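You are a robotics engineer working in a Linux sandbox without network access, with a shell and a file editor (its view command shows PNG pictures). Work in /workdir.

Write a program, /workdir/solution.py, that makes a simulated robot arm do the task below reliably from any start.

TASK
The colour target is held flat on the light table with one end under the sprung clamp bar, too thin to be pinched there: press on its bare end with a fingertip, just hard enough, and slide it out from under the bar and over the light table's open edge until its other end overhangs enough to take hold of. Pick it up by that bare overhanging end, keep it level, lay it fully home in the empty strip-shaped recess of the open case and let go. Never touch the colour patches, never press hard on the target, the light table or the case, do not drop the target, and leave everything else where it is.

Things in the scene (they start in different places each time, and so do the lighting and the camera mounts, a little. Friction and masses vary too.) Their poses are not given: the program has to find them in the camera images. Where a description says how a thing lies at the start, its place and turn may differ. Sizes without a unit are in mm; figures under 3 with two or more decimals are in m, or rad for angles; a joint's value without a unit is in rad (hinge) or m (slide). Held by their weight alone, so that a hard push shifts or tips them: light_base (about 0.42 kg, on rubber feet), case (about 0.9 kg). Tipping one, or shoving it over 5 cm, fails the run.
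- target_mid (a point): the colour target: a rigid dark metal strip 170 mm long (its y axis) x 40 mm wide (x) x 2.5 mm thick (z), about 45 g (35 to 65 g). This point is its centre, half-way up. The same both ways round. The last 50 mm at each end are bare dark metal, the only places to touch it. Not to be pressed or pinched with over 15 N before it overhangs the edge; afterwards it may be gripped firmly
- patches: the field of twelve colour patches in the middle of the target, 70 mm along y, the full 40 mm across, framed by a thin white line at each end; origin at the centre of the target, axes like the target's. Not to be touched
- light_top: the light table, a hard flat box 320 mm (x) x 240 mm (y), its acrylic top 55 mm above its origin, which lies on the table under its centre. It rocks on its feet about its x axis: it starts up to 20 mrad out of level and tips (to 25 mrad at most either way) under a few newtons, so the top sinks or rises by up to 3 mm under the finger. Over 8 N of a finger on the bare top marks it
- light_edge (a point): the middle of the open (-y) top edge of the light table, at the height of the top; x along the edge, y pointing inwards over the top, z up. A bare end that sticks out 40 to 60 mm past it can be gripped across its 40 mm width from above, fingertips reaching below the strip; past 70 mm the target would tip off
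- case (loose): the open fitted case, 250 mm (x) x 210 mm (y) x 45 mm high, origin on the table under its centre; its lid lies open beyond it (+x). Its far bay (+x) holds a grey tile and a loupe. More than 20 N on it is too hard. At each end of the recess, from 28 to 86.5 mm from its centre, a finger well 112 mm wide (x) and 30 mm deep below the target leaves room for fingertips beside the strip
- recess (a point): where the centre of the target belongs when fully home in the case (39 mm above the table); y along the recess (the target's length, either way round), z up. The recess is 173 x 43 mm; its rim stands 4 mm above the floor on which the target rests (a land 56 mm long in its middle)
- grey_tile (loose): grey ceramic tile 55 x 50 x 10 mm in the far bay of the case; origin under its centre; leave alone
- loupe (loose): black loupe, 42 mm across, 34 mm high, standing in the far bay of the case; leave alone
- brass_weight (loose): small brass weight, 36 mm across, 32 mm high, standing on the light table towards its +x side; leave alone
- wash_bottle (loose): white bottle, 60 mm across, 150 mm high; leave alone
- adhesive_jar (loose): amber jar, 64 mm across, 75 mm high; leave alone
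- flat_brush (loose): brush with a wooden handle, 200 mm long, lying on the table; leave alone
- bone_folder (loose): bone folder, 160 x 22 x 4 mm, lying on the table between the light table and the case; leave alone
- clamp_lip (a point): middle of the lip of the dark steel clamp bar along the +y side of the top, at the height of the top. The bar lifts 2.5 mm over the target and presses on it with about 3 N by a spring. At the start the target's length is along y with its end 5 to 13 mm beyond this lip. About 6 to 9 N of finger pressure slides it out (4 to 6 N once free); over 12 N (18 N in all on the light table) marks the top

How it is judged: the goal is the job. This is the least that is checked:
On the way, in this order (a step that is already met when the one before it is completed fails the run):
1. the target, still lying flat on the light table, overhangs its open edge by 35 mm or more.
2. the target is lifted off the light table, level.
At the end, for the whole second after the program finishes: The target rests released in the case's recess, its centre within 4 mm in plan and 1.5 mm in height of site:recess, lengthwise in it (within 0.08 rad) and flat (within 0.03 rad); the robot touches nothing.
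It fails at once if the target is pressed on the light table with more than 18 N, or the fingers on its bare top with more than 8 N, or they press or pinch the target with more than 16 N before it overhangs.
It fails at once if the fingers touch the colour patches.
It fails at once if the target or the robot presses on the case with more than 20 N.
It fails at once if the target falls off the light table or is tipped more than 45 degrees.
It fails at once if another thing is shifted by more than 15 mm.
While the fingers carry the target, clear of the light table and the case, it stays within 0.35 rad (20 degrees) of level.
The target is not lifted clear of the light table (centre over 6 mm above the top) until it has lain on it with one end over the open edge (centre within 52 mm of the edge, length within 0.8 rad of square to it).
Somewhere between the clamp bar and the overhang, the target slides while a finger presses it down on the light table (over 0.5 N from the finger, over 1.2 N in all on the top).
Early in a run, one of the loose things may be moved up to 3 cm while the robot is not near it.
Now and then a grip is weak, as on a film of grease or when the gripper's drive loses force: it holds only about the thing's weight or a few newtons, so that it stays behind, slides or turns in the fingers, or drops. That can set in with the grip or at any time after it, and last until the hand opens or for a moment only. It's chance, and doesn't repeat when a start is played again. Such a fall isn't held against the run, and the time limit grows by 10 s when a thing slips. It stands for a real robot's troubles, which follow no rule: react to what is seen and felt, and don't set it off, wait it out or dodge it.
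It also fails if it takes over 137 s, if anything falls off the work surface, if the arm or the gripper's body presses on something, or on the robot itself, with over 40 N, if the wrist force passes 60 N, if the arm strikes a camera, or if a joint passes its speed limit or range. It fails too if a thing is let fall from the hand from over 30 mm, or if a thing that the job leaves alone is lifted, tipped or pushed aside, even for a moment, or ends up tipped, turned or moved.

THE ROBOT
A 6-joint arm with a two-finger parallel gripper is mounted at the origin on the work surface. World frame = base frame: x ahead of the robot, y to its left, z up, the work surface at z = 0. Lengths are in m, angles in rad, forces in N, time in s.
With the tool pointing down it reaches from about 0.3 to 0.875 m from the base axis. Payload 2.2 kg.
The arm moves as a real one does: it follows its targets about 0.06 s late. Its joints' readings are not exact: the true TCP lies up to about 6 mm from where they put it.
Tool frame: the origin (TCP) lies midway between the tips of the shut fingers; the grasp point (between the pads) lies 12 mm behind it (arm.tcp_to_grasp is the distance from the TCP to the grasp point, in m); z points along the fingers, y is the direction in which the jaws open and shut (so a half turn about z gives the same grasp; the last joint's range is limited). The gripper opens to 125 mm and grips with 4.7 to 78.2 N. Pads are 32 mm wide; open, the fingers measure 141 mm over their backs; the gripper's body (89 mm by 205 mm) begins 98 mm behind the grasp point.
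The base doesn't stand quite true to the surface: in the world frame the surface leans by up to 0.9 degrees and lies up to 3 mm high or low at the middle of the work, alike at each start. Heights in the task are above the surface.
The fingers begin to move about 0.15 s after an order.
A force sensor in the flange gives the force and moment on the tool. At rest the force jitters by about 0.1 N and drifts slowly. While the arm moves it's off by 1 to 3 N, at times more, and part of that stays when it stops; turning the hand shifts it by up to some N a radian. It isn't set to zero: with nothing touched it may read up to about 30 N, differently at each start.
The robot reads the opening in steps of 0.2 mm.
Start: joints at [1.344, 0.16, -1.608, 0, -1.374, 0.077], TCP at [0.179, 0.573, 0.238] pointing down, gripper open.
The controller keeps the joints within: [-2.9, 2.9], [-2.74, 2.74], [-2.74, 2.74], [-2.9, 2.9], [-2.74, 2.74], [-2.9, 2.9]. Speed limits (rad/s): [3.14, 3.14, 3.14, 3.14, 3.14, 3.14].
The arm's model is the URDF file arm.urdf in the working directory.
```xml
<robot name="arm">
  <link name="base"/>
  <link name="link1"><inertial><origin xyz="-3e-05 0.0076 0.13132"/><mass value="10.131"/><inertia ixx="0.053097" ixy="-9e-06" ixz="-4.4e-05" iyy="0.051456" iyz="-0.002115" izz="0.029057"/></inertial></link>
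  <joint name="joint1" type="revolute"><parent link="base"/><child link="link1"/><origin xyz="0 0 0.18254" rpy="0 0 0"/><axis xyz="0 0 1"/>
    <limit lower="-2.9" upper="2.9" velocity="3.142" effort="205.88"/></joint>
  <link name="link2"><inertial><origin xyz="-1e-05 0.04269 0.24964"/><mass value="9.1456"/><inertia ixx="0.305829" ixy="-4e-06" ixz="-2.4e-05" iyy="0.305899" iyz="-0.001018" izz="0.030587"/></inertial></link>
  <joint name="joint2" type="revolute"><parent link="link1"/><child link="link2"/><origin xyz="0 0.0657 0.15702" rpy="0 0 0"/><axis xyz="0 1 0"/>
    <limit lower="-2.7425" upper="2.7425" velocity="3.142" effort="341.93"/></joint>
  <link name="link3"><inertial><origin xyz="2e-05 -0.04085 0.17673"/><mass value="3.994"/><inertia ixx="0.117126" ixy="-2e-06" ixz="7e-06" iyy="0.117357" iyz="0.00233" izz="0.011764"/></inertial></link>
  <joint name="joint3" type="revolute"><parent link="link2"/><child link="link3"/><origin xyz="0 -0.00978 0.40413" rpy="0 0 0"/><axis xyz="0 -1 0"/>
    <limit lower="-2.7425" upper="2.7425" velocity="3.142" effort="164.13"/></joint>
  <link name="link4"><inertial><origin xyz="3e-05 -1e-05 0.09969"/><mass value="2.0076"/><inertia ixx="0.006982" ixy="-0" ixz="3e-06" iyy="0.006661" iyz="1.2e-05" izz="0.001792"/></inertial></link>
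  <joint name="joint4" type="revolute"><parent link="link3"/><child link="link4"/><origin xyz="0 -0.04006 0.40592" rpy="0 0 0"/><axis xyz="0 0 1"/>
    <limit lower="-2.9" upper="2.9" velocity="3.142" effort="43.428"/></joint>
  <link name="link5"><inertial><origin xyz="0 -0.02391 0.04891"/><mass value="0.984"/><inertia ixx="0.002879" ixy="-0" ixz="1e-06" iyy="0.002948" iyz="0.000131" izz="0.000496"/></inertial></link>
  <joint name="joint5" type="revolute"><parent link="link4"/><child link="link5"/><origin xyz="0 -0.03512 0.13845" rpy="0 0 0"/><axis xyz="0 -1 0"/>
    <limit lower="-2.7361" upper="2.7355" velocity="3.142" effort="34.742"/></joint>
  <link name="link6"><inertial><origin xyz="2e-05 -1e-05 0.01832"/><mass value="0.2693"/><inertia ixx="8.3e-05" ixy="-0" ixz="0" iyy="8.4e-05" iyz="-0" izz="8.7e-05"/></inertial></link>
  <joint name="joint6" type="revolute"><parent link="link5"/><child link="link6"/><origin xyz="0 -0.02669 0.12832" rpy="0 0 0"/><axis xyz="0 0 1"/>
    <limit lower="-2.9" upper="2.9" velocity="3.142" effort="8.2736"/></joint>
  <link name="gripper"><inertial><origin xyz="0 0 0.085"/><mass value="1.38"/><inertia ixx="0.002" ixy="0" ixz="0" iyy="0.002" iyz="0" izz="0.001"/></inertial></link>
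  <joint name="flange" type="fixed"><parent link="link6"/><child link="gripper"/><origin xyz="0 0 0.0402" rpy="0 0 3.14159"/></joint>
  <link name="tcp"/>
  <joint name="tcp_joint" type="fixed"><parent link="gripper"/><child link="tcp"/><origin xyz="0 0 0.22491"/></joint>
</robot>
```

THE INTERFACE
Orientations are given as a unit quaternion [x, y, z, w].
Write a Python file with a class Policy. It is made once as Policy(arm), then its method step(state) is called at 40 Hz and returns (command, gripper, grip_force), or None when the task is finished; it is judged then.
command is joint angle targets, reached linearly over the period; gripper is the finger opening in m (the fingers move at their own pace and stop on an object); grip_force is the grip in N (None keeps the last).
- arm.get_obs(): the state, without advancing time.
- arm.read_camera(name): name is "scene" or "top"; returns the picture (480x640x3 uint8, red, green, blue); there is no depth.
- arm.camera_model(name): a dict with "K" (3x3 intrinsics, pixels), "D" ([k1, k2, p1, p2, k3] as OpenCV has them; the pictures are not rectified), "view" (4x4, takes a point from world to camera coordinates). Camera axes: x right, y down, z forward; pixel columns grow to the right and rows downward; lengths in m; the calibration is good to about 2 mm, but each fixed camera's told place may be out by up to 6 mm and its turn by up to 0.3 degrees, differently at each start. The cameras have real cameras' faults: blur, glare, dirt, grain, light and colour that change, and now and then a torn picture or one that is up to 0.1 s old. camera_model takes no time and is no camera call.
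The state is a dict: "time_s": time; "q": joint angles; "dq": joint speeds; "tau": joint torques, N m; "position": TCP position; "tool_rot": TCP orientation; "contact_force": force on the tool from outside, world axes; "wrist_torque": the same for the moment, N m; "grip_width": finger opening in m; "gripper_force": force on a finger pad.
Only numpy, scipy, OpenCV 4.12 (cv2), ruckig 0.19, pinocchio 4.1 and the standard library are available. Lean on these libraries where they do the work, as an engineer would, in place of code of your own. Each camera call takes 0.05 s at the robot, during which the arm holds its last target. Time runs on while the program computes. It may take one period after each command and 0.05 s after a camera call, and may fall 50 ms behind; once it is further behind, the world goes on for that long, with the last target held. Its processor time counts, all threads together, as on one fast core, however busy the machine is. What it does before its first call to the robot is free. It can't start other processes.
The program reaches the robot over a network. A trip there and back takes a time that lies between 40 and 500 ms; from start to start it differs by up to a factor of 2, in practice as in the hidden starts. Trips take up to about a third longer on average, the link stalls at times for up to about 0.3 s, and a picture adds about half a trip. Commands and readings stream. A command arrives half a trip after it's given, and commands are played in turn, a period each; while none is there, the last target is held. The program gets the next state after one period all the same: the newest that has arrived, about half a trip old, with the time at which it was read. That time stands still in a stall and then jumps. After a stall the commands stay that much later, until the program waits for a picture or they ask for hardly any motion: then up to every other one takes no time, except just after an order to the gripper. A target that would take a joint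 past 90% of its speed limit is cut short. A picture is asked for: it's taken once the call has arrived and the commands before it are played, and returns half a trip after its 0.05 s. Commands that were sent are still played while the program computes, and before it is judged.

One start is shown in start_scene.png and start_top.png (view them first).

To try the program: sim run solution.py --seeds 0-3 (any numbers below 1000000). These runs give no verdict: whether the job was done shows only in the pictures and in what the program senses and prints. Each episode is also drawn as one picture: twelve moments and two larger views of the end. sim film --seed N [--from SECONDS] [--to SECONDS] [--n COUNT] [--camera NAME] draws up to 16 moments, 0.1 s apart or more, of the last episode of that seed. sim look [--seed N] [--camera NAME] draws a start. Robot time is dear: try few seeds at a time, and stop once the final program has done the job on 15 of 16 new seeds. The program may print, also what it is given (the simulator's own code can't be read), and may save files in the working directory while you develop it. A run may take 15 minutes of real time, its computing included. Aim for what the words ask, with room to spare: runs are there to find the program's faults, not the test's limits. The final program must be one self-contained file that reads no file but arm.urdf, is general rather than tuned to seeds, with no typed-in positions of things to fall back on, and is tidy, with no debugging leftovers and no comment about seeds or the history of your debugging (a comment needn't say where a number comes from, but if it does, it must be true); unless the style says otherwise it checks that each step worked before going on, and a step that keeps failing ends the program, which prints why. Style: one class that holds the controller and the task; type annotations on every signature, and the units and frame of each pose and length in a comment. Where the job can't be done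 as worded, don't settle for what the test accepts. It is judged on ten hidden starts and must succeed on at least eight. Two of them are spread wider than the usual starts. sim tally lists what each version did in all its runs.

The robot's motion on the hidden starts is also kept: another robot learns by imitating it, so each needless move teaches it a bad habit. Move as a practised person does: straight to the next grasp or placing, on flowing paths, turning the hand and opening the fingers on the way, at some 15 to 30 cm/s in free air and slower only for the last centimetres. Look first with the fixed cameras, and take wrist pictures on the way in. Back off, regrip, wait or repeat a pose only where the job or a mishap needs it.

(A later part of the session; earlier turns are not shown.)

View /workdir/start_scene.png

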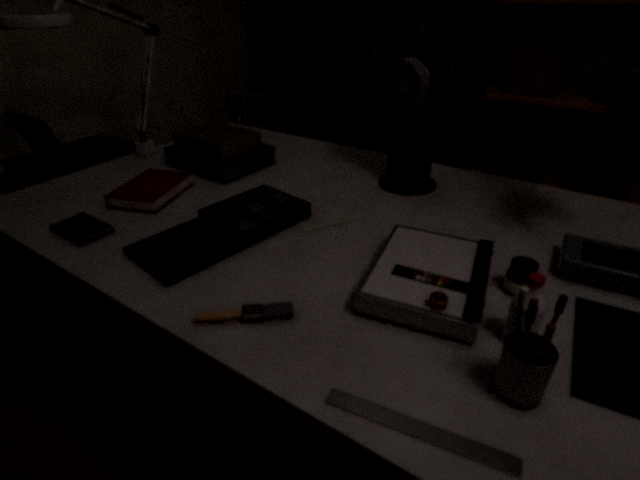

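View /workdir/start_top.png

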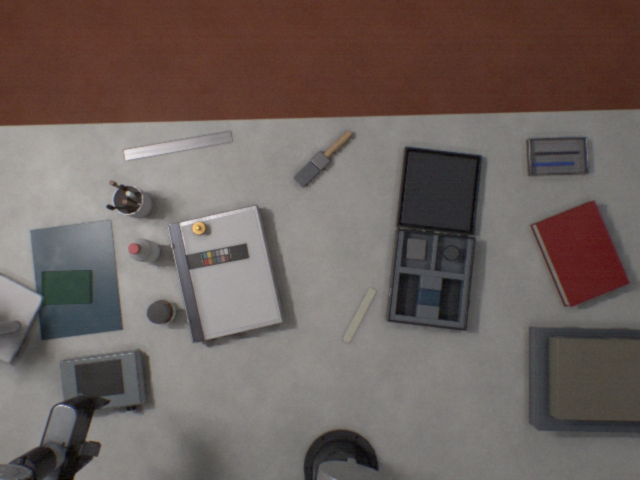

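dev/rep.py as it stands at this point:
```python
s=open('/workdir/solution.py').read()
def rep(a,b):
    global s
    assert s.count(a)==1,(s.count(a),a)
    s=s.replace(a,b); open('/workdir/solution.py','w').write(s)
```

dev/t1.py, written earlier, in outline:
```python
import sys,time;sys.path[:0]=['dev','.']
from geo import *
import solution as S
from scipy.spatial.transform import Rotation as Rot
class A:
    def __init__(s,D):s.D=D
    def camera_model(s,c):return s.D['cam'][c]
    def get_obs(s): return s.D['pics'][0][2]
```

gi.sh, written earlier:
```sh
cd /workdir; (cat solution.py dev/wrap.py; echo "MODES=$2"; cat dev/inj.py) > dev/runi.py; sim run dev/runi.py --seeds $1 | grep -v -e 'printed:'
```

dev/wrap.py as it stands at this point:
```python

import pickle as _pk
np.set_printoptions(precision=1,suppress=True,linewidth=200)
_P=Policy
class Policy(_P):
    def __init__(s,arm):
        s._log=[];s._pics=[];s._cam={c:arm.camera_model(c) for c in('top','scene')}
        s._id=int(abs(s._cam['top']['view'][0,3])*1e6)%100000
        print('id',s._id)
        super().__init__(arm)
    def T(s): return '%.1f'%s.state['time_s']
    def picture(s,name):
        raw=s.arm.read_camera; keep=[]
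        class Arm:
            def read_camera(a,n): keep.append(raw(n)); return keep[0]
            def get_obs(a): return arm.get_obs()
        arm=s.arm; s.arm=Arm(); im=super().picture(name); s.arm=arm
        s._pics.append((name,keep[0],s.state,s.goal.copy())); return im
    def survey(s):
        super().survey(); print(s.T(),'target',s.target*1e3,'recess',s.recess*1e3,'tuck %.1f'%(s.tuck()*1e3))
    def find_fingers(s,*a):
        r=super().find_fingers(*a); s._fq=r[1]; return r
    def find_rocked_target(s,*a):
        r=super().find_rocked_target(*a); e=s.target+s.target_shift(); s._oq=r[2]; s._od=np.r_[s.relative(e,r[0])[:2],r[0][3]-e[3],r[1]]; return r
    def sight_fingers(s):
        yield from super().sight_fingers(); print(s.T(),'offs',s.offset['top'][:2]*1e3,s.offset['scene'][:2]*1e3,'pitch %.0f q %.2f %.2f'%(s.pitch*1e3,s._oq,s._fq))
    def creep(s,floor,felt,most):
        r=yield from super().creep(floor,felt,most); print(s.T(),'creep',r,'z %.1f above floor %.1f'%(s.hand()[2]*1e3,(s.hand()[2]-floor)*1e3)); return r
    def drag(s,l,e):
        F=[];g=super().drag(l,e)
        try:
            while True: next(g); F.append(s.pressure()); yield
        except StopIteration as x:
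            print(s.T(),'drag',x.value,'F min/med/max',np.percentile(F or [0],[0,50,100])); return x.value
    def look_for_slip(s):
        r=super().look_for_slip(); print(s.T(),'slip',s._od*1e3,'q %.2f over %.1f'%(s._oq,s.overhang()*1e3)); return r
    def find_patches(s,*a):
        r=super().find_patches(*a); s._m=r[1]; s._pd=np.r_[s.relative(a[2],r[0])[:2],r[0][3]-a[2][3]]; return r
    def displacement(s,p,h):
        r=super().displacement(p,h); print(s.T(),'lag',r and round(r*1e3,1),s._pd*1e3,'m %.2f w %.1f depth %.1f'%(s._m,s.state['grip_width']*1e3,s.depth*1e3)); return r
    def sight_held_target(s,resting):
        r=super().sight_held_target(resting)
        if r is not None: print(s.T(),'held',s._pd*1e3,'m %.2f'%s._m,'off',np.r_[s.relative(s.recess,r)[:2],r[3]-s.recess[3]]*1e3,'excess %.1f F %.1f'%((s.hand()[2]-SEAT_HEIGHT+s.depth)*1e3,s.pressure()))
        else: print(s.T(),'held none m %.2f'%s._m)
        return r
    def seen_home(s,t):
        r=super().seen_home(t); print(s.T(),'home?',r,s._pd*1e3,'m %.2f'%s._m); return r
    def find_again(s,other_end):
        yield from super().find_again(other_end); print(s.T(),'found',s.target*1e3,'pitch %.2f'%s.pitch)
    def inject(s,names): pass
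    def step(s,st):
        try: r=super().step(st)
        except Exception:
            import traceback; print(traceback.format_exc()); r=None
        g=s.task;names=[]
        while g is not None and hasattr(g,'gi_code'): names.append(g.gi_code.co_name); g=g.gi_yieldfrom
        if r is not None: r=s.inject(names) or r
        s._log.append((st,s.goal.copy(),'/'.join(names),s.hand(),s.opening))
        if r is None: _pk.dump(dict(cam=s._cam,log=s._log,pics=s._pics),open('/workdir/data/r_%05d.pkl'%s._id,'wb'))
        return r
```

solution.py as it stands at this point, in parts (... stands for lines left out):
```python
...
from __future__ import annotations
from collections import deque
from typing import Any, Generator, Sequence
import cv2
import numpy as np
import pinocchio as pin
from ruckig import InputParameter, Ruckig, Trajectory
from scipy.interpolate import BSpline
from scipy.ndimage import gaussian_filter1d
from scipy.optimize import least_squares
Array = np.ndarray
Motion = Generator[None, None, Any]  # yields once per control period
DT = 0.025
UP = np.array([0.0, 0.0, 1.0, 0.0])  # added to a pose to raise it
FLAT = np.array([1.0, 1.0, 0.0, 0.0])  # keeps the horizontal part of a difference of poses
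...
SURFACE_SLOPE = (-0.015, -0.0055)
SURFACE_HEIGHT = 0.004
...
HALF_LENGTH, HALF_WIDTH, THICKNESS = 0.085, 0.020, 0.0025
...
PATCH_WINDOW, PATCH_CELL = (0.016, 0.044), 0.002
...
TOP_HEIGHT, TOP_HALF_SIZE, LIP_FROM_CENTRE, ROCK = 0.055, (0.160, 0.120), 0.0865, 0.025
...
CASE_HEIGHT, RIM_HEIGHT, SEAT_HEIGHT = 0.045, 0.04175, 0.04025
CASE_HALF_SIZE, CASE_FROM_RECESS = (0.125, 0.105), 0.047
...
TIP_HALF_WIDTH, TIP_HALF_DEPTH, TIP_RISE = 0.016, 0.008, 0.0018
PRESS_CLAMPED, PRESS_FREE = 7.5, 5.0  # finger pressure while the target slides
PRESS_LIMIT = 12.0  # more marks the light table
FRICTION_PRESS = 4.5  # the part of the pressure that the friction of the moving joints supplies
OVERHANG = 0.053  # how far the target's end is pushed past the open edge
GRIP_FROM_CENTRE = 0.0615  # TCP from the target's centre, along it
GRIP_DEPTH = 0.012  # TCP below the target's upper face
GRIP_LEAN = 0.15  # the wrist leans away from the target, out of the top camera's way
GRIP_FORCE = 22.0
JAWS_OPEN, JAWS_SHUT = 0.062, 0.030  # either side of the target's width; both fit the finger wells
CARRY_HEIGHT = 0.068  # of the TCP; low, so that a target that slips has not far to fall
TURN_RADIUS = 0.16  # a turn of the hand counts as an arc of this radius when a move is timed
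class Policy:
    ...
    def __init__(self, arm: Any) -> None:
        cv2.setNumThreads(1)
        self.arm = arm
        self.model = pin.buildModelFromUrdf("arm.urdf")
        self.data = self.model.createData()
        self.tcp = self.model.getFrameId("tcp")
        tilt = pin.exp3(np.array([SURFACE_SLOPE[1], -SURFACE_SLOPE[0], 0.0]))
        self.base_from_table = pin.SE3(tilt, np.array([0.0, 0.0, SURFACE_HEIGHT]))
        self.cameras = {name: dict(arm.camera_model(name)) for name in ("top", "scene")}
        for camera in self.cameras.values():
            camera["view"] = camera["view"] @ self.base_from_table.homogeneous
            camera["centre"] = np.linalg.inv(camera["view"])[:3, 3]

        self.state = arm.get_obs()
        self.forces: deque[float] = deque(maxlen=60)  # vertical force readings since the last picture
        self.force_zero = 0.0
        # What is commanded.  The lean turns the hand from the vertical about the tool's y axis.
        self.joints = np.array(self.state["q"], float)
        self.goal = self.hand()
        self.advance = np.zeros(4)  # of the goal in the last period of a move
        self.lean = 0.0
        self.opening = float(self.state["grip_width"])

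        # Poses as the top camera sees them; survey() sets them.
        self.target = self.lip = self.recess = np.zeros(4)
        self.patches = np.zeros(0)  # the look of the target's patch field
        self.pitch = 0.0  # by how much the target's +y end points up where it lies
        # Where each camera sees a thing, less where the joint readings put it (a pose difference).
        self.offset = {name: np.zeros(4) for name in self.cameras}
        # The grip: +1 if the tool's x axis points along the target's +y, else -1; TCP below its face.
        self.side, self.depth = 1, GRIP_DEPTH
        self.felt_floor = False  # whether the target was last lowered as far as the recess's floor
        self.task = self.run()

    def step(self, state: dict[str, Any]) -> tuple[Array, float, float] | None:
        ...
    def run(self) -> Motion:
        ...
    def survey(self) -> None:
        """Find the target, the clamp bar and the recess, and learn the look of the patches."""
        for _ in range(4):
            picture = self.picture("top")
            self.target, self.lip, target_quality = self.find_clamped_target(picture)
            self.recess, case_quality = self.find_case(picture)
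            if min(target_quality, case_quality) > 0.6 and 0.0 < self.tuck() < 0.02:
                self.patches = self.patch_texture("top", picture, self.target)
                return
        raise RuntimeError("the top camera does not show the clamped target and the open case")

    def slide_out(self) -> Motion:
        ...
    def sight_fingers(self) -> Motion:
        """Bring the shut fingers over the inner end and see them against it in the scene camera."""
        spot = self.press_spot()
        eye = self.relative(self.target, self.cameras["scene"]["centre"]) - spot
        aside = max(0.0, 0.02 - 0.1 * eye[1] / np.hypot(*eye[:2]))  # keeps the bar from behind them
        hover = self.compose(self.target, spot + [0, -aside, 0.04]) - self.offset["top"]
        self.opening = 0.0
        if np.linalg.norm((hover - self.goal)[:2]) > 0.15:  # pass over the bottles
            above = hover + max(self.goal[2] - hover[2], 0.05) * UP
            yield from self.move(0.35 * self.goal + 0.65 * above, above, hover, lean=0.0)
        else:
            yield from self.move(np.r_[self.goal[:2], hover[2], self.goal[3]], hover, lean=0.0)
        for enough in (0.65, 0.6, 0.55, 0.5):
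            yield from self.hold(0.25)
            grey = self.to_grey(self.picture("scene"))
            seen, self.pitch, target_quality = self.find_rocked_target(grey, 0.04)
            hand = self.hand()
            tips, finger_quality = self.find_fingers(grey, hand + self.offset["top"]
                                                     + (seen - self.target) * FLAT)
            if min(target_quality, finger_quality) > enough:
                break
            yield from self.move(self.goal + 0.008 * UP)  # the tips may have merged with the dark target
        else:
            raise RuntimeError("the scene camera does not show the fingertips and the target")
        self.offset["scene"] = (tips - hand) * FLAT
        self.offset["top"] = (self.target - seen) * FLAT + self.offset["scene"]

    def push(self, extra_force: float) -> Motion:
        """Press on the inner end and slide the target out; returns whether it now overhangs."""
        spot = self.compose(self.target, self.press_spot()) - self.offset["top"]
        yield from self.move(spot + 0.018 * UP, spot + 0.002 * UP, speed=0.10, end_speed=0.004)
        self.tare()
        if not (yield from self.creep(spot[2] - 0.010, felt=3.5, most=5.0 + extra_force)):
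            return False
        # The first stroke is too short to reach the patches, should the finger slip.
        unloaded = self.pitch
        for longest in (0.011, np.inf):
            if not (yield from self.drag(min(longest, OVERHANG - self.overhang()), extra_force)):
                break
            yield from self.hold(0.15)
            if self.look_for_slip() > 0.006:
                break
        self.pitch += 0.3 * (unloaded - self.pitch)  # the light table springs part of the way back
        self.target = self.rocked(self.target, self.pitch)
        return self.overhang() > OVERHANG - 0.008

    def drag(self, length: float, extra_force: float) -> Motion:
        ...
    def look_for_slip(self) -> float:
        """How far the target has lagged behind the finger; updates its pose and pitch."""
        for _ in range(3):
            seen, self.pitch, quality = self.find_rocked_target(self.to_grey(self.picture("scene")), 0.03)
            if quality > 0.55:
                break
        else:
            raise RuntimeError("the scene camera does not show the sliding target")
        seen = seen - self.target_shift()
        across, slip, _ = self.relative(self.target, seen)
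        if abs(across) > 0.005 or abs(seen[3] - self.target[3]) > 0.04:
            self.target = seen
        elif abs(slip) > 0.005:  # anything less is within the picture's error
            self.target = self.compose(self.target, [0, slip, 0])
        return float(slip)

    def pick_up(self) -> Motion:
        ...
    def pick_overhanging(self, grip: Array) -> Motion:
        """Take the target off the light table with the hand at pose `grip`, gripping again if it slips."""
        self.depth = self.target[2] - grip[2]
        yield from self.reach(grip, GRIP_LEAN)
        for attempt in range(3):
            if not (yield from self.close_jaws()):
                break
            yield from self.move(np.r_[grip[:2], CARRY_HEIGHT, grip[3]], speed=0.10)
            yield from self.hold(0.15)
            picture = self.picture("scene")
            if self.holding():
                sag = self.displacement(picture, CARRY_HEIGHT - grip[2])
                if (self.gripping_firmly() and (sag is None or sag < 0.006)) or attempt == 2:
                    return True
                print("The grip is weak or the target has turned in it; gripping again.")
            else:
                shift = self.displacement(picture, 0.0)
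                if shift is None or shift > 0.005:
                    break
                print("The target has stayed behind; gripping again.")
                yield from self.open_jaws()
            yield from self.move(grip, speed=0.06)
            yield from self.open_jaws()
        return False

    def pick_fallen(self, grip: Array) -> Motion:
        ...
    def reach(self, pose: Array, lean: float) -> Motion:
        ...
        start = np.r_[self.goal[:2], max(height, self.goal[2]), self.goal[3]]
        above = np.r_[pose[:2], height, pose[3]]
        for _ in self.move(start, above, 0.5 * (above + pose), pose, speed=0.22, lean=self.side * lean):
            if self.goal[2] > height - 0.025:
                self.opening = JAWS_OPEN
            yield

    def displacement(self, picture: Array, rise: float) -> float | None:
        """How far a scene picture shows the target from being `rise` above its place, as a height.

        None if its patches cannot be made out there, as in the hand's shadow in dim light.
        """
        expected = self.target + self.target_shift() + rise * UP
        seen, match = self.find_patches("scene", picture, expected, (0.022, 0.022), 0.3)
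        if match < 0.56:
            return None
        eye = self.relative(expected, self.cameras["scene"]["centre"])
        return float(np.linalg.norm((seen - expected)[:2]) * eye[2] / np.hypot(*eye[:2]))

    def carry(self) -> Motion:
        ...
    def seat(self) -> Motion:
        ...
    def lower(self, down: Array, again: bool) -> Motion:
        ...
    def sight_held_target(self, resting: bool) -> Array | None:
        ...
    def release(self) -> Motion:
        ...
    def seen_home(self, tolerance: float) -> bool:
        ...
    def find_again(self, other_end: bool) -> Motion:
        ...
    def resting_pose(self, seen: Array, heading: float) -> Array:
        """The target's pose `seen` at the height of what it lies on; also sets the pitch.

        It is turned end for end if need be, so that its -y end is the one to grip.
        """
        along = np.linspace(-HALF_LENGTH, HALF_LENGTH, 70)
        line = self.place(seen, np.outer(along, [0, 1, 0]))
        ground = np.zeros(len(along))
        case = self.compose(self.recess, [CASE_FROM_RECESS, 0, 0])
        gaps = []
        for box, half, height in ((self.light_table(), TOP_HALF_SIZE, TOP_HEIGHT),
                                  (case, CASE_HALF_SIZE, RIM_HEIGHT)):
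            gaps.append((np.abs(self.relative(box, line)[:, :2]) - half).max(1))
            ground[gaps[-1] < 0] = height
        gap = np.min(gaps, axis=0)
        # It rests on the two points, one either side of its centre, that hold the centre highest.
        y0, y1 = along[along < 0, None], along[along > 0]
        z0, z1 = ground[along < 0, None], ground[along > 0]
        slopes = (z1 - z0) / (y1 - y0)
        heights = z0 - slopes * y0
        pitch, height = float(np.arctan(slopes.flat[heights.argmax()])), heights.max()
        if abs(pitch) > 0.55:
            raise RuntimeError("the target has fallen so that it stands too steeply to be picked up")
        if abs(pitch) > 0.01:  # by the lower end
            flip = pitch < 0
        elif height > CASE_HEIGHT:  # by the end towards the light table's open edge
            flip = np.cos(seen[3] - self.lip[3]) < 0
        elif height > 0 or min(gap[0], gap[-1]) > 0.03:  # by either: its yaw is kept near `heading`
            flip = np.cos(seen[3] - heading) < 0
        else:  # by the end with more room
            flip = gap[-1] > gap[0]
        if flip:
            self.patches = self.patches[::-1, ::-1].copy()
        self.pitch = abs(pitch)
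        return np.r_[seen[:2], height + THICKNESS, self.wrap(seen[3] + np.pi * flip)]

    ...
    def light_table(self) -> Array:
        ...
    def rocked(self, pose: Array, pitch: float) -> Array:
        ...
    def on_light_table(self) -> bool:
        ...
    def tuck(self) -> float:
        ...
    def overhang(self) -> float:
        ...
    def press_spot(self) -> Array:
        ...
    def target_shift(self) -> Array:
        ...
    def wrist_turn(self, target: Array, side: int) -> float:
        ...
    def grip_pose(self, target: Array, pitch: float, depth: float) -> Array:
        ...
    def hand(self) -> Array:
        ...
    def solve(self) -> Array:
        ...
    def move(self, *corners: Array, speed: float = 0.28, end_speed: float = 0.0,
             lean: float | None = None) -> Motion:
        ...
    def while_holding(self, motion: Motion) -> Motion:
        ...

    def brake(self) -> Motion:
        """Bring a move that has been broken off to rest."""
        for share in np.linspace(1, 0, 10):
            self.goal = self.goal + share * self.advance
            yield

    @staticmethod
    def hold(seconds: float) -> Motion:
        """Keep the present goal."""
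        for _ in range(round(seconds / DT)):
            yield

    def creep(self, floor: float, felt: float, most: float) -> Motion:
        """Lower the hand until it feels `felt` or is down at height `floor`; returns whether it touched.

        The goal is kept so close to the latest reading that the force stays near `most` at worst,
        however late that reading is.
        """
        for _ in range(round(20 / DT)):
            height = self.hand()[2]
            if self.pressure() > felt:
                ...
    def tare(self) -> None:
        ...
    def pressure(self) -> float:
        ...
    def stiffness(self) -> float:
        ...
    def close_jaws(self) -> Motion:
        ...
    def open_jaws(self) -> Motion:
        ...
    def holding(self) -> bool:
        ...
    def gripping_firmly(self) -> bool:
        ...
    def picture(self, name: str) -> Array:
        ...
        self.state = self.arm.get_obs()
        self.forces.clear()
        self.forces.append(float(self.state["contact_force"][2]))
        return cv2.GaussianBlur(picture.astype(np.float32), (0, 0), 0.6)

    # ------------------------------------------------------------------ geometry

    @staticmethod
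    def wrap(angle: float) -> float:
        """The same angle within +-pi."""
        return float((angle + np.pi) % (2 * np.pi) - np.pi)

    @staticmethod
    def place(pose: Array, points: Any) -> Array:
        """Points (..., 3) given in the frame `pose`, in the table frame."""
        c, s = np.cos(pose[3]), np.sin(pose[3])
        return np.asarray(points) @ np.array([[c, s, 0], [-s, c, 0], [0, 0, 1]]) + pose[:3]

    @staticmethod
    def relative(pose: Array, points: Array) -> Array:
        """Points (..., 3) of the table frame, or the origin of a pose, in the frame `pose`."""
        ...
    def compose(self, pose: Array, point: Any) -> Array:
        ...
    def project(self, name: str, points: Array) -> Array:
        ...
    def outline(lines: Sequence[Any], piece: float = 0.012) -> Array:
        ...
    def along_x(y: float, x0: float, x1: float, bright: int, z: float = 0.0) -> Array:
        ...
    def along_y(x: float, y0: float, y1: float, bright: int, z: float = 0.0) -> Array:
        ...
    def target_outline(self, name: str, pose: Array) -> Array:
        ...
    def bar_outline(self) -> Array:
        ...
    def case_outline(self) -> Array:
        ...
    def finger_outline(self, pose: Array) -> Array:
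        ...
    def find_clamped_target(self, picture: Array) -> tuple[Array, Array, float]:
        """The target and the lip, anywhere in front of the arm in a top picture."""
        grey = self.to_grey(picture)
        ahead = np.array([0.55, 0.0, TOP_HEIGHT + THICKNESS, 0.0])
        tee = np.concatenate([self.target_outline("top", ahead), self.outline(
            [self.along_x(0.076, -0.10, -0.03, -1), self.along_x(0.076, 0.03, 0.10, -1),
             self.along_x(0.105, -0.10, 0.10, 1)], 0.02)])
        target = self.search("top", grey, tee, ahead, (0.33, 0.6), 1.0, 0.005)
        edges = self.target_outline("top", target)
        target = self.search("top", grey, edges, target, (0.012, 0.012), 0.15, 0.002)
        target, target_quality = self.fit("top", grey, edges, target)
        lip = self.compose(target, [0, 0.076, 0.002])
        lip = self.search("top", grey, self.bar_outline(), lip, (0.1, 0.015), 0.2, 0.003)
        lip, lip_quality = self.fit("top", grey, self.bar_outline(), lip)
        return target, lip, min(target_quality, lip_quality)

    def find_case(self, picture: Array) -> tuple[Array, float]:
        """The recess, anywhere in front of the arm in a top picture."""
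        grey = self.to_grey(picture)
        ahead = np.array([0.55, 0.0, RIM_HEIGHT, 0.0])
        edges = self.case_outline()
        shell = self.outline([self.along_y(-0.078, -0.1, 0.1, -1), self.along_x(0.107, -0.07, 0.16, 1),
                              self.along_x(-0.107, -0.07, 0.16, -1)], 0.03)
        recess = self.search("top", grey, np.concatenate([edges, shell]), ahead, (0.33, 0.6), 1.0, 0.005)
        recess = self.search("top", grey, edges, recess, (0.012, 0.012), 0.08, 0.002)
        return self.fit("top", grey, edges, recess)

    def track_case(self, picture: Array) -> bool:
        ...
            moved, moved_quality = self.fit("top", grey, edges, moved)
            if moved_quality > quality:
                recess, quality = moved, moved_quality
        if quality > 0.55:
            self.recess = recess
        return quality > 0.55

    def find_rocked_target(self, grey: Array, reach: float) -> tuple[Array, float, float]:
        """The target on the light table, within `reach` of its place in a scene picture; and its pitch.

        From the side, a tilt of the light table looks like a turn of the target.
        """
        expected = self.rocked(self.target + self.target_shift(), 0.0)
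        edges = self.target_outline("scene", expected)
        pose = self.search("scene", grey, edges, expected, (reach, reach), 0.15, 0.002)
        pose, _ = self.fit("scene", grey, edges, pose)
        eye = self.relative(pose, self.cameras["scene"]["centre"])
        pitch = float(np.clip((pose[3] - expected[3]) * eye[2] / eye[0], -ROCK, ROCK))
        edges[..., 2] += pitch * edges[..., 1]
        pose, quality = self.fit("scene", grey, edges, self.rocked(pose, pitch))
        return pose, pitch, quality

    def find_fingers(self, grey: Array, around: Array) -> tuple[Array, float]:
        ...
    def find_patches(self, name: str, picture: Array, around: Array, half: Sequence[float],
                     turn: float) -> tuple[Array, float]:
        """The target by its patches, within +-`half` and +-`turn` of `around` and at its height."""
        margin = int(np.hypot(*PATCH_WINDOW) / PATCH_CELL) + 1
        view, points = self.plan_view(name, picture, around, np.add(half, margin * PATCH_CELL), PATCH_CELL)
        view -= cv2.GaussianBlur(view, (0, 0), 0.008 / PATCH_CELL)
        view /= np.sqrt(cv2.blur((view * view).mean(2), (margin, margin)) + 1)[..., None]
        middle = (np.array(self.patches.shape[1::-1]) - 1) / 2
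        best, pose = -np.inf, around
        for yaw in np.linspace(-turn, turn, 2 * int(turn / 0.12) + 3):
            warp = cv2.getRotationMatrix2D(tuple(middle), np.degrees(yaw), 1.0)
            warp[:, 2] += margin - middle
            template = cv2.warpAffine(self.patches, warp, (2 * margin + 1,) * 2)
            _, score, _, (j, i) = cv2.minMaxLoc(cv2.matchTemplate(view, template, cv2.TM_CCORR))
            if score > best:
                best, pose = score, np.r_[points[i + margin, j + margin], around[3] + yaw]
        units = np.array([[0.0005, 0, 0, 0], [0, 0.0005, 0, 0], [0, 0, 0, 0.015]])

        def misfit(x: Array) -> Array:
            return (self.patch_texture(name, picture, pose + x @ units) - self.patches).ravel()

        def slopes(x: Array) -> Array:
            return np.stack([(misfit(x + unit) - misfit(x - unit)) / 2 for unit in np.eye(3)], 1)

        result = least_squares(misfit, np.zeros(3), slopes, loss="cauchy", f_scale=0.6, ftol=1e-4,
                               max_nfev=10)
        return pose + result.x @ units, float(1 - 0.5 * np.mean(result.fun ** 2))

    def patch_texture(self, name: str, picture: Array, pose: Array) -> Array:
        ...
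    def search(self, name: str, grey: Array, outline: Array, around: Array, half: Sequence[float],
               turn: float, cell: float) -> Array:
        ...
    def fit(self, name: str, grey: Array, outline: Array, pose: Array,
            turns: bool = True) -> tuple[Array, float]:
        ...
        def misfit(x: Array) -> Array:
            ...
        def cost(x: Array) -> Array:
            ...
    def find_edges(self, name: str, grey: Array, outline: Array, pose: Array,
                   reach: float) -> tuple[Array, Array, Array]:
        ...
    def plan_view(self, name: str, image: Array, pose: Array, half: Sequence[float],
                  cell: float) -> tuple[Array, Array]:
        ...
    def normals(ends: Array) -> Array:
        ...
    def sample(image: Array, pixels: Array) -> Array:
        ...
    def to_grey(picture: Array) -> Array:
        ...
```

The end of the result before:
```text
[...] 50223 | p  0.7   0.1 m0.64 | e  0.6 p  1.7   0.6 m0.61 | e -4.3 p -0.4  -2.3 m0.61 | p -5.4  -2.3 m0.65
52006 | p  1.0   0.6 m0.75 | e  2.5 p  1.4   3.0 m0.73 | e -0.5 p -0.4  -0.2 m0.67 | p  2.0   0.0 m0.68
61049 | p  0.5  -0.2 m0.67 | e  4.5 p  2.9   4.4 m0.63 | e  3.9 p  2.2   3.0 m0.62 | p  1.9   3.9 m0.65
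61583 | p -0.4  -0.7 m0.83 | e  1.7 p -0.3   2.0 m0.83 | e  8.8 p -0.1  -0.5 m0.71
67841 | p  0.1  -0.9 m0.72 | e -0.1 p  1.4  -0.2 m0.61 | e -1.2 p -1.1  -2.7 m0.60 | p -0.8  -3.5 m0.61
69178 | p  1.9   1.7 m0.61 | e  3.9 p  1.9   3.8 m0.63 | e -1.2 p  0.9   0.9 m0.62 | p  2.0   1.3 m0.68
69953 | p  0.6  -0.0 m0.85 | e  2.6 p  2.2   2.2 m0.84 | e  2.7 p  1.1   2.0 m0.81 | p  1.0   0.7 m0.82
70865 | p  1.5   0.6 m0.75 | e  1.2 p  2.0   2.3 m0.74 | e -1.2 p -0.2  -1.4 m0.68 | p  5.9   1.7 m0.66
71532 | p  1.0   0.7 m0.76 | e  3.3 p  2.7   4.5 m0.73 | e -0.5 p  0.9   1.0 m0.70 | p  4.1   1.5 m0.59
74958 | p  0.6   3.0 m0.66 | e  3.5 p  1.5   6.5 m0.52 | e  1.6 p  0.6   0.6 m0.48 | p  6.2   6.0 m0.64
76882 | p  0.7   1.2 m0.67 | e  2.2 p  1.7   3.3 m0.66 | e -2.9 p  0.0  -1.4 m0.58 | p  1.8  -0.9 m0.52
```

```bash
cd /workdir; python3 - <<'E'
import sys;sys.path.insert(0,'dev');from rep import rep
def between(a,b):
    t=open('solution.py').read(); return t[t.index(a):t.index(b)]
rep("self.patches = np.zeros(0)  # the look of the target's patch field","self.patches: dict[str, Array] = {}  # the look of the patch field, as each camera matches it")
rep('''                self.patches = self.patch_texture("top", picture, self.target)
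''','''                self.patches = {"top": self.patch_texture("top", picture, self.target),
                                "scene": self.patch_texture("top", self.to_colours(picture), self.target)}
''')
rep("self.patches = self.patches[::-1, ::-1].copy()","self.patches = {name: look[::-1, ::-1].copy() for name, look in self.patches.items()}")
rep('''        margin = int(np.hypot(*PATCH_WINDOW) / PATCH_CELL) + 1
''','''        patches = self.patches[name]
        if name == "scene":  # from the side, sheen and shadows swamp the patches' brightness
            picture = self.to_colours(picture)
        margin = int(np.hypot(*PATCH_WINDOW) / PATCH_CELL) + 1
''')
rep("np.array(self.patches.shape[1::-1])","np.array(patches.shape[1::-1])")
rep("cv2.warpAffine(self.patches,","cv2.warpAffine(patches,")
rep("- self.patches).ravel()","- patches).ravel()")
rep('''    @staticmethod
    def to_grey''','''    @staticmethod
    def to_colours(picture: Array) -> Array:
        """The picture white-balanced on its surroundings, with most of its brightness taken out."""
        surroundings = cv2.blur(picture, (61, 61)) + 1
        balanced = picture * (surroundings.mean(2, keepdims=True) / surroundings)
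        return cv2.GaussianBlur(balanced - 0.88 * balanced.mean(2, keepdims=True), (0, 0), 0.7)

    @staticmethod
    def to_grey''')
rep("def find_rocked_target(self, grey: Array,","def find_rocked_target(self, picture: Array,")
rep('''        expected = self.rocked(self.target + self.target_shift(), 0.0)
''','''        grey = self.to_grey(picture)
        expected = self.rocked(self.target + self.target_shift(), 0.0)
''')
rep('''        return pose, pitch, quality
''','''        # Lengthwise the outline has only the free end to go by, which sheen can wash out.
        centre, match = self.find_patches("scene", picture, pose, (0.004, reach), 0.0)
        along = self.relative(pose, centre)[1]
        if match > 0.55:
            pose = self.compose(pose, [0, along if abs(along) > 0.005 else 0.5 * along, 0])
        return pose, pitch, quality
''')
rep('self.find_rocked_target(self.to_grey(self.picture("scene")), 0.03)','self.find_rocked_target(self.picture("scene"), 0.03)')
rep('''            grey = self.to_grey(self.picture("scene"))
            seen, self.pitch, target_quality = self.find_rocked_target(grey, 0.04)
            hand = self.hand()
            tips, finger_quality = self.find_fingers(grey, hand + self.offset["top"]
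                                                     + (seen - self.target) * FLAT)
''','''            picture, hand = self.picture("scene"), self.hand()
            seen, self.pitch, target_quality = self.find_rocked_target(picture, 0.04)
            shift = self.target_shift() if self.sighted else (seen - self.target) * FLAT
            tips, finger_quality = self.find_fingers(self.to_grey(picture), hand + self.offset["top"] + shift)
''')
rep('''        self.offset["top"] = (self.target - seen) * FLAT + self.offset["scene"]
''','''        self.offset["top"] = self.offset["scene"] - shift
        if self.sighted:
            self.target = self.rocked(seen - shift, 0.0)
        self.sighted = True
''')
rep('''        # The grip: +1''','''        self.sighted = False  # whether the two cameras have been tied together on the target
        # The grip: +1''')
rep("if self.look_for_slip() > 0.006:","if self.look_for_slip() > 0.007 or self.overhang() > OVERHANG - 0.002:")
rep('''                sag = self.displacement(picture, CARRY_HEIGHT - grip[2])
                if (self.gripping_firmly() and (sag is None or sag < 0.006)) or attempt == 2:
''','''                if (self.gripping_firmly() and self.level(picture, CARRY_HEIGHT - grip[2])) or attempt == 2:
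''')
rep('''                shift = self.displacement(picture, 0.0)
                if shift is None or shift > 0.005:
''','''                shift = self.displacement(picture, 0.0)
                if shift is None or np.linalg.norm(shift) > 0.008:
''')
rep(between("    def displacement","    def carry"),'''    def displacement(self, picture: Array, rise: float) -> Array | None:
        """How far (x, y) a scene picture shows the target from being `rise` above its place.

        None if its patches cannot be made out there, as in the hand's shadow in dim light.
        """
        expected = self.target + self.target_shift() + rise * UP
        seen, match = self.find_patches("scene", picture, expected, (0.025, 0.025), 0.3)
        return (seen - expected)[:2] if match > 0.55 else None

    def level(self, picture: Array, rise: float) -> bool:
        """False if a scene picture shows that the target's middle has risen well short of `rise`."""
        shift = self.displacement(picture, rise)
        if shift is None:
            return True
        eye = self.cameras["scene"]["centre"] - self.target[:3]  # what sags seems to come nearer
        return bool(shift @ eye[:2] * eye[2] / (eye[:2] @ eye[:2]) < 0.007)

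''')
w=open('dev/wrap.py').read().replace("r and round(r*1e3,1)","None if r is None else r*1e3");open('dev/wrap.py','w').write(w)
E
awk 'length>110{print FNR": "length}' solution.py
cat > dev/t9.py <<'E'
import sys;sys.path[:0]=['dev','.']
from t1 import *
sm=lambda im:cv2.GaussianBlur(im.astype(np.float32),(0,0),.6)
for f in sorted(glob.glob('data/r_*')):
    D=pickle.load(open(f,'rb'));P=S.Policy(A(D));P.arm.read_camera=lambda n:D['pics'][0][1];P.survey();t,l=P.target,P.lip
    out=f[7:12];sc=[p for p in D['pics'] if p[0]=='scene'][:4]
    for k,(c,im,o,g) in enumerate(sc):
        pic=sm(im)
        if k==0: t0=time.process_time();s,pi,q=P.find_rocked_target(pic,.04);P.offset['scene']=(s-t)*S.FLAT;out+=' %.2fs'%(time.process_time()-t0)
        elif k<3:
            if k==1: g1=g.copy();base=t+.011*np.array([np.sin(l[3]),-np.cos(l[3]),0,0])
            P.target=base+(g-g1)*S.FLAT;s,pi,q=P.find_rocked_target(pic,.03);out+=' slip%5.1f'%(P.relative(P.target+P.target_shift(),s)[1]*1e3)
        elif g[3]>1:
            P.target=P.rocked(P.target,pi);d=P.displacement(pic,.0225);eye=P.cameras['scene']['centre']-P.target[:3]
            out+=' sag %s'%(None if d is None else round(float(d@eye[:2]*eye[2]/(eye[:2]@eye[:2]))*1e3,1))+' level %s; if 9mm low %s'%(P.level(pic,.0225),P.level(pic,.0318))
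    print(out)
E
python3 dev/t9.py
```

```text
28397 0.06s slip  2.7 slip  0.8 sag -0.0 level True; if 9mm low False
32713 0.06s slip  2.3 slip -0.7 sag None level True; if 9mm low True
33116 0.06s slip  0.6 slip -1.4 sag None level True; if 9mm low True
43450 0.05s slip  1.2 slip -1.8 sag -5.8 level True; if 9mm low True
45814 0.05s slip  0.1 slip -1.0 sag -2.0 level True; if 9mm low False
45877 0.05s slip -0.7 slip -3.1 sag -3.5 level True; if 9mm low True
49491 0.05s slip  0.9 slip -1.2 sag -1.1 level True; if 9mm low False
50223 0.05s slip  0.6 slip -3.4 sag -3.3 level True; if 9mm low True
52006 0.05s slip  2.5 slip -0.7 sag 1.4 level True; if 9mm low False
61049 0.05s slip  4.2 slip  3.6 sag 2.2 level True; if 9mm low False
61583 0.05s slip  2.2 slip -0.5
67841 0.05s slip  0.3 slip -2.0 sag -1.8 level True; if 9mm low False
69178 0.05s slip  3.1 slip -1.5 sag 0.3 level True; if 9mm low False
69953 0.05s slip  2.5 slip  2.4 sag 1.1 level True; if 9mm low False
70865 0.05s slip  1.5 slip -1.8 sag 3.2 level True; if 9mm low False
71532 0.05s slip  3.5 slip  0.0 sag 2.6 level True; if 9mm low False
74958 0.06s slip  3.9 slip  0.8 sag 5.2 level True; if 9mm low False
76882 0.05s slip  2.1 slip -2.5 sag 1.1 level True; if 9mm low False
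```

```bash
cd /workdir; bash dev/gi.sh 5009,5014 "{61583:('x',None),49491:('noslide',None)}" | grep -v drawn
```

```text
seed 5009: ran (30.65 s, 0.42 s of it while the program computed)
  peaks (forces smoothed over 0.04 s; joint_speed as a share of its limit): {'wrist_N': 8.6, 'joint_speed': 0.51}
    id 61583
    0.3 target [530.4 343.4  57.5 -87.5] recess [ 430.  -203.1   41.8 -121.7] tuck 14.4
    4.1 offs [ 1.4 -3. ] [1.4 7. ] pitch -3 q 1.00 1.00
    8.5 creep True z 55.0 above floor 7.5
    9.5 drag True F min/med/max [3.9 6.2 8.7]
    10.1 slip [  0.    1.9   8.3 -24.4] q 0.95 over -39.9
    13.5 drag True F min/med/max [4.4 6.1 8.7]
    14.2 slip [ 0.  -0.2 -5.2 -4.2] q 0.90 over 53.0
    19.2 lag [ 1.5 -0.2] [  1.5  -0.  -24.6] m 0.77 w 39.7 depth 11.8
    22.4 held [ 1.4 -3.6 27.4] m 0.92 off [ 1.5 -4.  24.6] excess 26.6 F -1.1
    26.5 creep True z 27.6 above floor 3.1
    26.9 held [-1.3 -0.5 21.1] m 0.92 off [ 0.4 -0.4 -6.2] excess -1.5 F 6.2
    29.1 home? True [  1.1  -0.6 -14.7] m 0.94
    The target is in the recess.
seed 5014: ran (38.39 s, 0.51 s of it while the program computed)
  peaks (forces smoothed over 0.04 s; joint_speed as a share of its limit): {'wrist_N': 8.72, 'joint_speed': 0.5}
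    id 49491
    0.5 target [608.9 209.   57.5  46.6] recess [ 494.6 -297.3   41.8   -3.8] tuck 10.8
    4.7 offs [-2.1  0.4] [-5.5  2.2] pitch 13 q 1.00 1.00
    9.5 creep True z 55.3 above floor 7.8
    10.3 slip [  0.1  11.8  -1.1 -25. ] q 0.80 over -48.4
    The target did not follow the finger; pressing again.
    12.3 offs [-0.5  0.6] [-3.9  2.4] pitch -23 q 1.00 1.00
    16.6 creep True z 55.4 above floor 7.9
    17.5 drag True F min/med/max [3.9 6.3 9.6]
    18.4 slip [  1.9   1.8  -6.1 -23.6] q 0.80 over -37.0
    21.5 drag True F min/med/max [5.2 5.9 8.4]
    22.4 slip [-0.4 -1.6  2.8 17. ] q 0.80 over 53.0
    27.4 lag [ 0.2 -1.4] [ 0.1 -1.4 59.7] m 0.65 w 39.5 depth 12.3
    30.5 held [ 0.3 -4.   6.6] m 0.95 off [ 0.5 -4.1  2.7] excess 27.0 F 0.1
    33.8 creep True z 28.8 above floor 4.9
    34.5 held [-0.6 -0.5  4.1] m 0.93 off [-0.1 -0.4 -2.2] excess 0.4 F 7.3
    36.8 home? True [  0.3  -0.5 -11.4] m 0.95
    The target is in the recess.
2 run
```

```bash
cd /workdir; sim run solution.py --seeds 7000-7015 | grep -v -e printed: -e drawn; python3 - <<'E'
import cv2,glob,numpy as np
T=[]
for s in range(7000,7016):
    a=cv2.imread(glob.glob('pics/film_*_%d.png'%s)[0])[675+95:675+345,130:560];a=cv2.resize(a,None,fx=1.15,fy=1.15);cv2.putText(a,str(s),(4,18),0,.6,(0,0,255),2);T.append(a)
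cv2.imwrite('dev/v.png',np.vstack([np.hstack(T[i:i+4]) for i in(0,4,8,12)]))
E
sim tally
```

View /workdir/dev/v.png

```text
seed 7000: ran (33.73 s, 0.36 s of it while the program computed)
  peaks (forces smoothed over 0.04 s; joint_speed as a share of its limit): {'wrist_N': 9.06, 'joint_speed': 0.52}
    The target is in the recess.
seed 7001: ran (32.44 s, 0.36 s of it while the program computed)
  peaks (forces smoothed over 0.04 s; joint_speed as a share of its limit): {'wrist_N': 8.97, 'joint_speed': 0.51}
    The target is in the recess.
seed 7002: ran (28.9 s, 0.38 s of it while the program computed)
  peaks (forces smoothed over 0.04 s; joint_speed as a share of its limit): {'wrist_N': 10.12, 'joint_speed': 0.51}
    The target is in the recess.
seed 7003: ran (32.31 s, 0.32 s of it while the program computed)
  peaks (forces smoothed over 0.04 s; joint_speed as a share of its limit): {'wrist_N': 7.97, 'joint_speed': 0.55}
    The target is in the recess.
seed 7004: ran (33.17 s, 0.46 s of it while the program computed)
  peaks (forces smoothed over 0.04 s; joint_speed as a share of its limit): {'wrist_N': 9.06, 'joint_speed': 0.5}
    The target is in the recess.
seed 7005: ran (32.47 s, 0.38 s of it while the program computed)
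  peaks (forces smoothed over 0.04 s; joint_speed as a share of its limit): {'wrist_N': 8.44, 'joint_speed': 0.5}
    The target is in the recess.
seed 7006: ran (29.08 s, 0.39 s of it while the program computed)
  peaks (forces smoothed over 0.04 s; joint_speed as a share of its limit): {'wrist_N': 8.51, 'joint_speed': 0.5}
    The target is in the recess.
seed 7007: ran (44.17 s, 1.58 s of it while the program computed)
  peaks (forces smoothed over 0.04 s; joint_speed as a share of its limit): {'wrist_N': 9.39, 'joint_speed': 0.5}
    The target is not where it should be; looking for it.
    The target is in the recess.
seed 7008: ran (33.04 s, 0.4 s of it while the program computed)
  peaks (forces smoothed over 0.04 s; joint_speed as a share of its limit): {'wrist_N': 9.16, 'joint_speed': 0.49}
    The target is in the recess.
seed 7009: ran (31.99 s, 0.38 s of it while the program computed)
  peaks (forces smoothed over 0.04 s; joint_speed as a share of its limit): {'wrist_N': 8.32, 'joint_speed': 0.51}
    The target is in the recess.
seed 7010: ran (30.62 s, 0.36 s of it while the program computed)
  peaks (forces smoothed over 0.04 s; joint_speed as a share of its limit): {'wrist_N': 8.97, 'joint_speed': 0.53}
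    The target is in the recess.
seed 7011: ran (4.56 s, 0.71 s of it while the program computed)
  peaks (forces smoothed over 0.04 s; joint_speed as a share of its limit): {'wrist_N': 0.84, 'joint_speed': 0.0}
    Stopped: the top camera does not show the clamped target and the open case
seed 7012: ran (32.4 s, 0.43 s of it while the program computed)
  peaks (forces smoothed over 0.04 s; joint_speed as a share of its limit): {'wrist_N': 8.91, 'joint_speed': 0.5}
    The target is in the recess.
seed 7013: ran (31.71 s, 0.33 s of it while the program computed)
  peaks (forces smoothed over 0.04 s; joint_speed as a share of its limit): {'wrist_N': 8.28, 'joint_speed': 0.51}
    The target is in the recess.
seed 7014: ran (30.56 s, 0.34 s of it while the program computed)
  peaks (forces smoothed over 0.04 s; joint_speed as a share of its limit): {'wrist_N': 9.25, 'joint_speed': 0.5}
    The target is in the recess.
seed 7015: ran (34.53 s, 0.33 s of it while the program computed)
  peaks (forces smoothed over 0.04 s; joint_speed as a share of its limit): {'wrist_N': 10.01, 'joint_speed': 0.51}
    The target is in the recess.
16 run
versions 1-6: 19 runs
version 7, dev/run.py: 4 runs, on seeds 0-3; peak wrist force 9 N, highest fall 0 mm, largest shift of a thing to be left alone 1 mm
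version 8, dev/run.py: 6 runs, on seeds 103,117,119,121,138-139; peak wrist force 9 N, highest fall 0 mm, largest shift of a thing to be left alone 2 mm
version 9, dev/runi.py: 4 runs, on seeds 0-3; peak wrist force 10 N, highest fall 48 mm, largest shift of a thing to be left alone 1 mm
version 10, dev/runi.py: 4 runs, on seeds 0,2-3,117; peak wrist force 10 N, highest fall 18 mm, largest shift of a thing to be left alone 41 mm
version 11, dev/run.py: 6 runs, on seeds 203,209,212,222,243; peak wrist force 10 N, highest fall 0 mm, largest shift of a thing to be left alone 1 mm
version 12, dev/runi.py: 2 runs, on seeds 3,117; peak wrist force 42 N, highest fall 16 mm, largest shift of a thing to be left alone 2 mm
version 13, dev/runi.py: 4 runs, on seeds 0,2-3,117; peak wrist force 15 N, highest fall 22 mm, largest shift of a thing to be left alone 2 mm
version 14, dev/runi.py: 3 runs, on seeds 1,3,103; peak wrist force 12 N, highest fall 11 mm, largest shift of a thing to be left alone 2 mm
version 15, solution.py: 16 runs, on seeds 5000-5015; peak wrist force 10 N, highest fall 0 mm, largest shift of a thing to be left alone 4 mm
version 16, dev/run.py: 3 runs, on seeds 5005,5009,5014; peak wrist force 10 N, highest fall 0 mm, largest shift of a thing to be left alone 2 mm
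version 17, dev/runi.py: 2 runs, on seeds 5009,5014; peak wrist force 9 N, highest fall 0 mm, largest shift of a thing to be left alone 1 mm
version 18, solution.py as it stands: 16 runs, on seeds 7000-7015; peak wrist force 10 N, highest fall 1 mm, largest shift of a thing to be left alone 2 mm
Traceback (most recent call last):
  File "<stdin>", line 4, in <module>
IndexError: list index out of range
```

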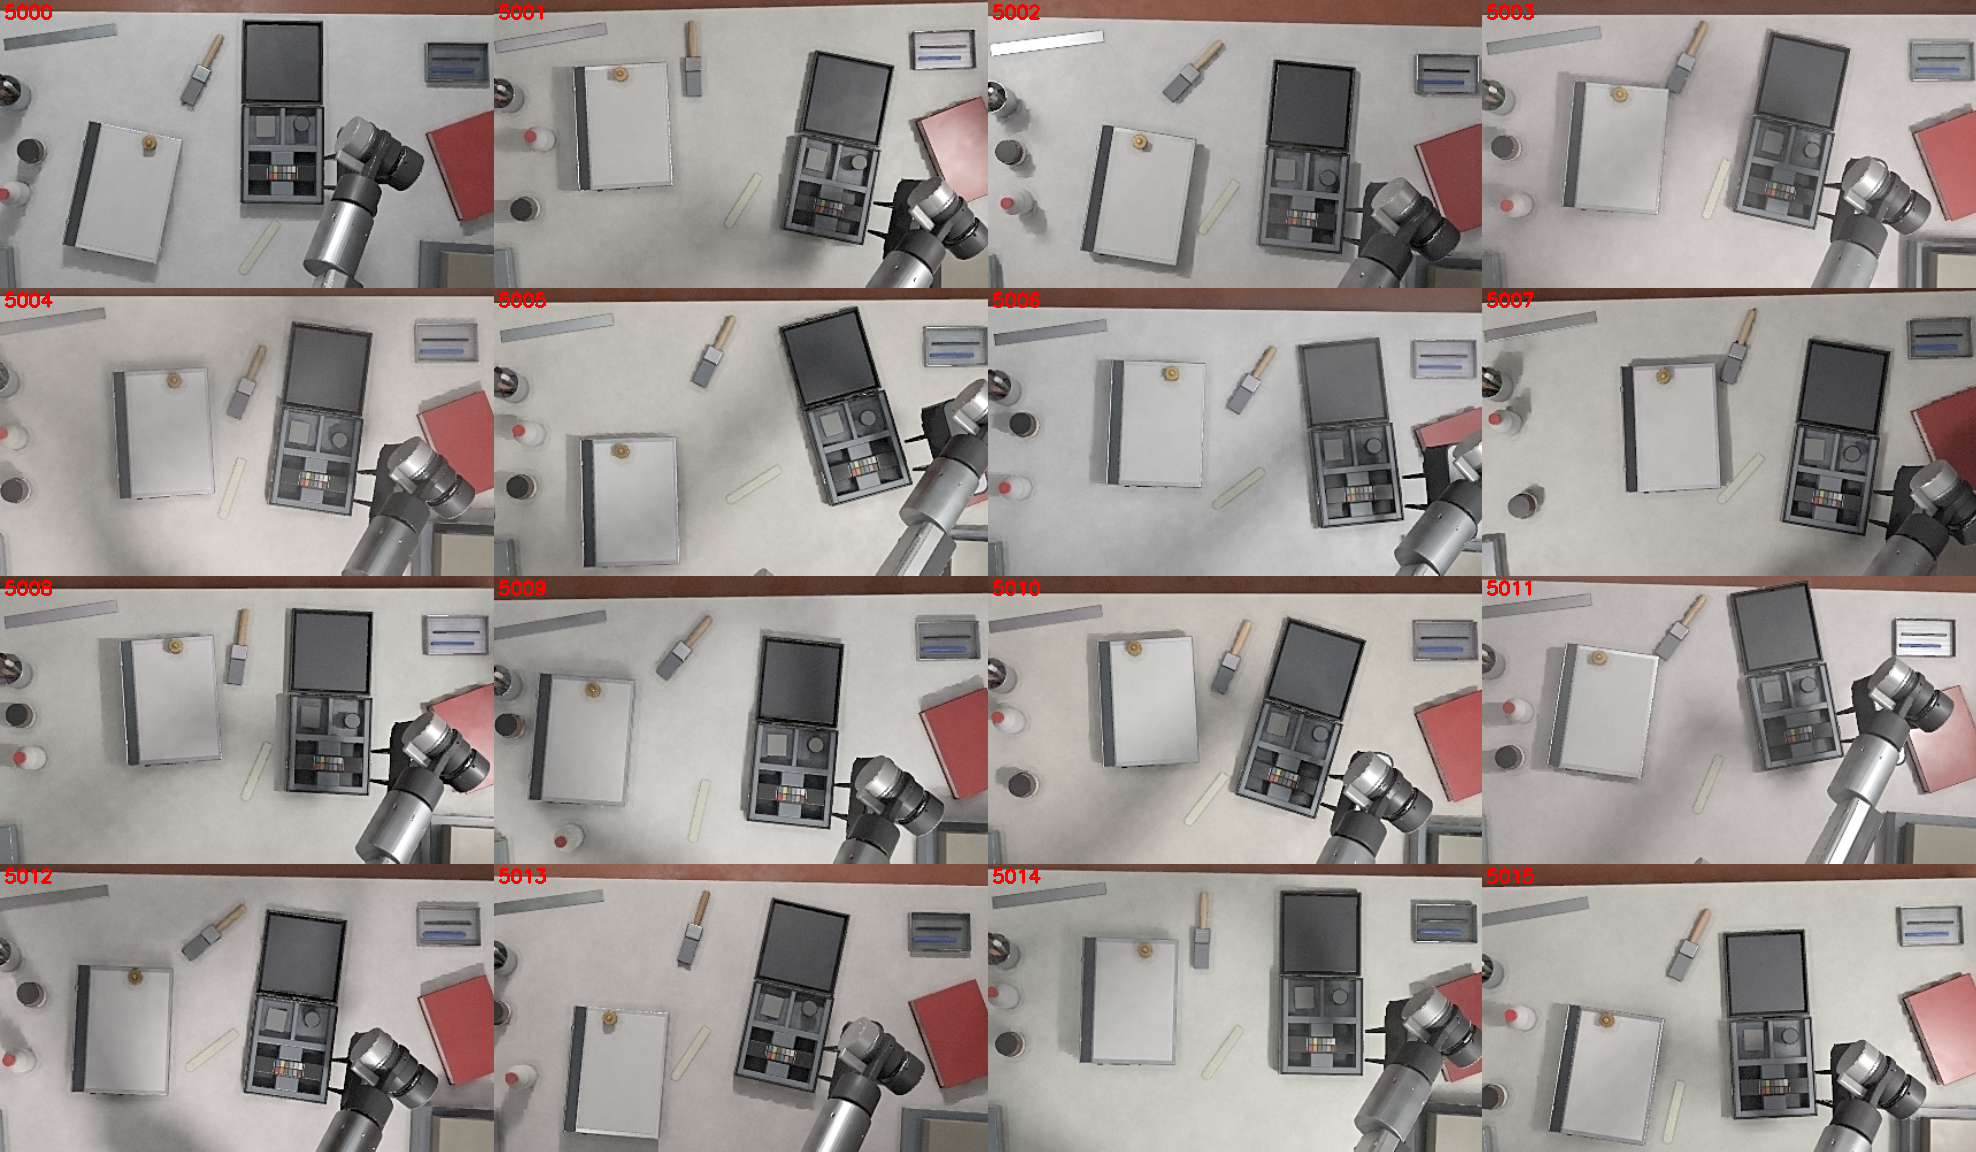

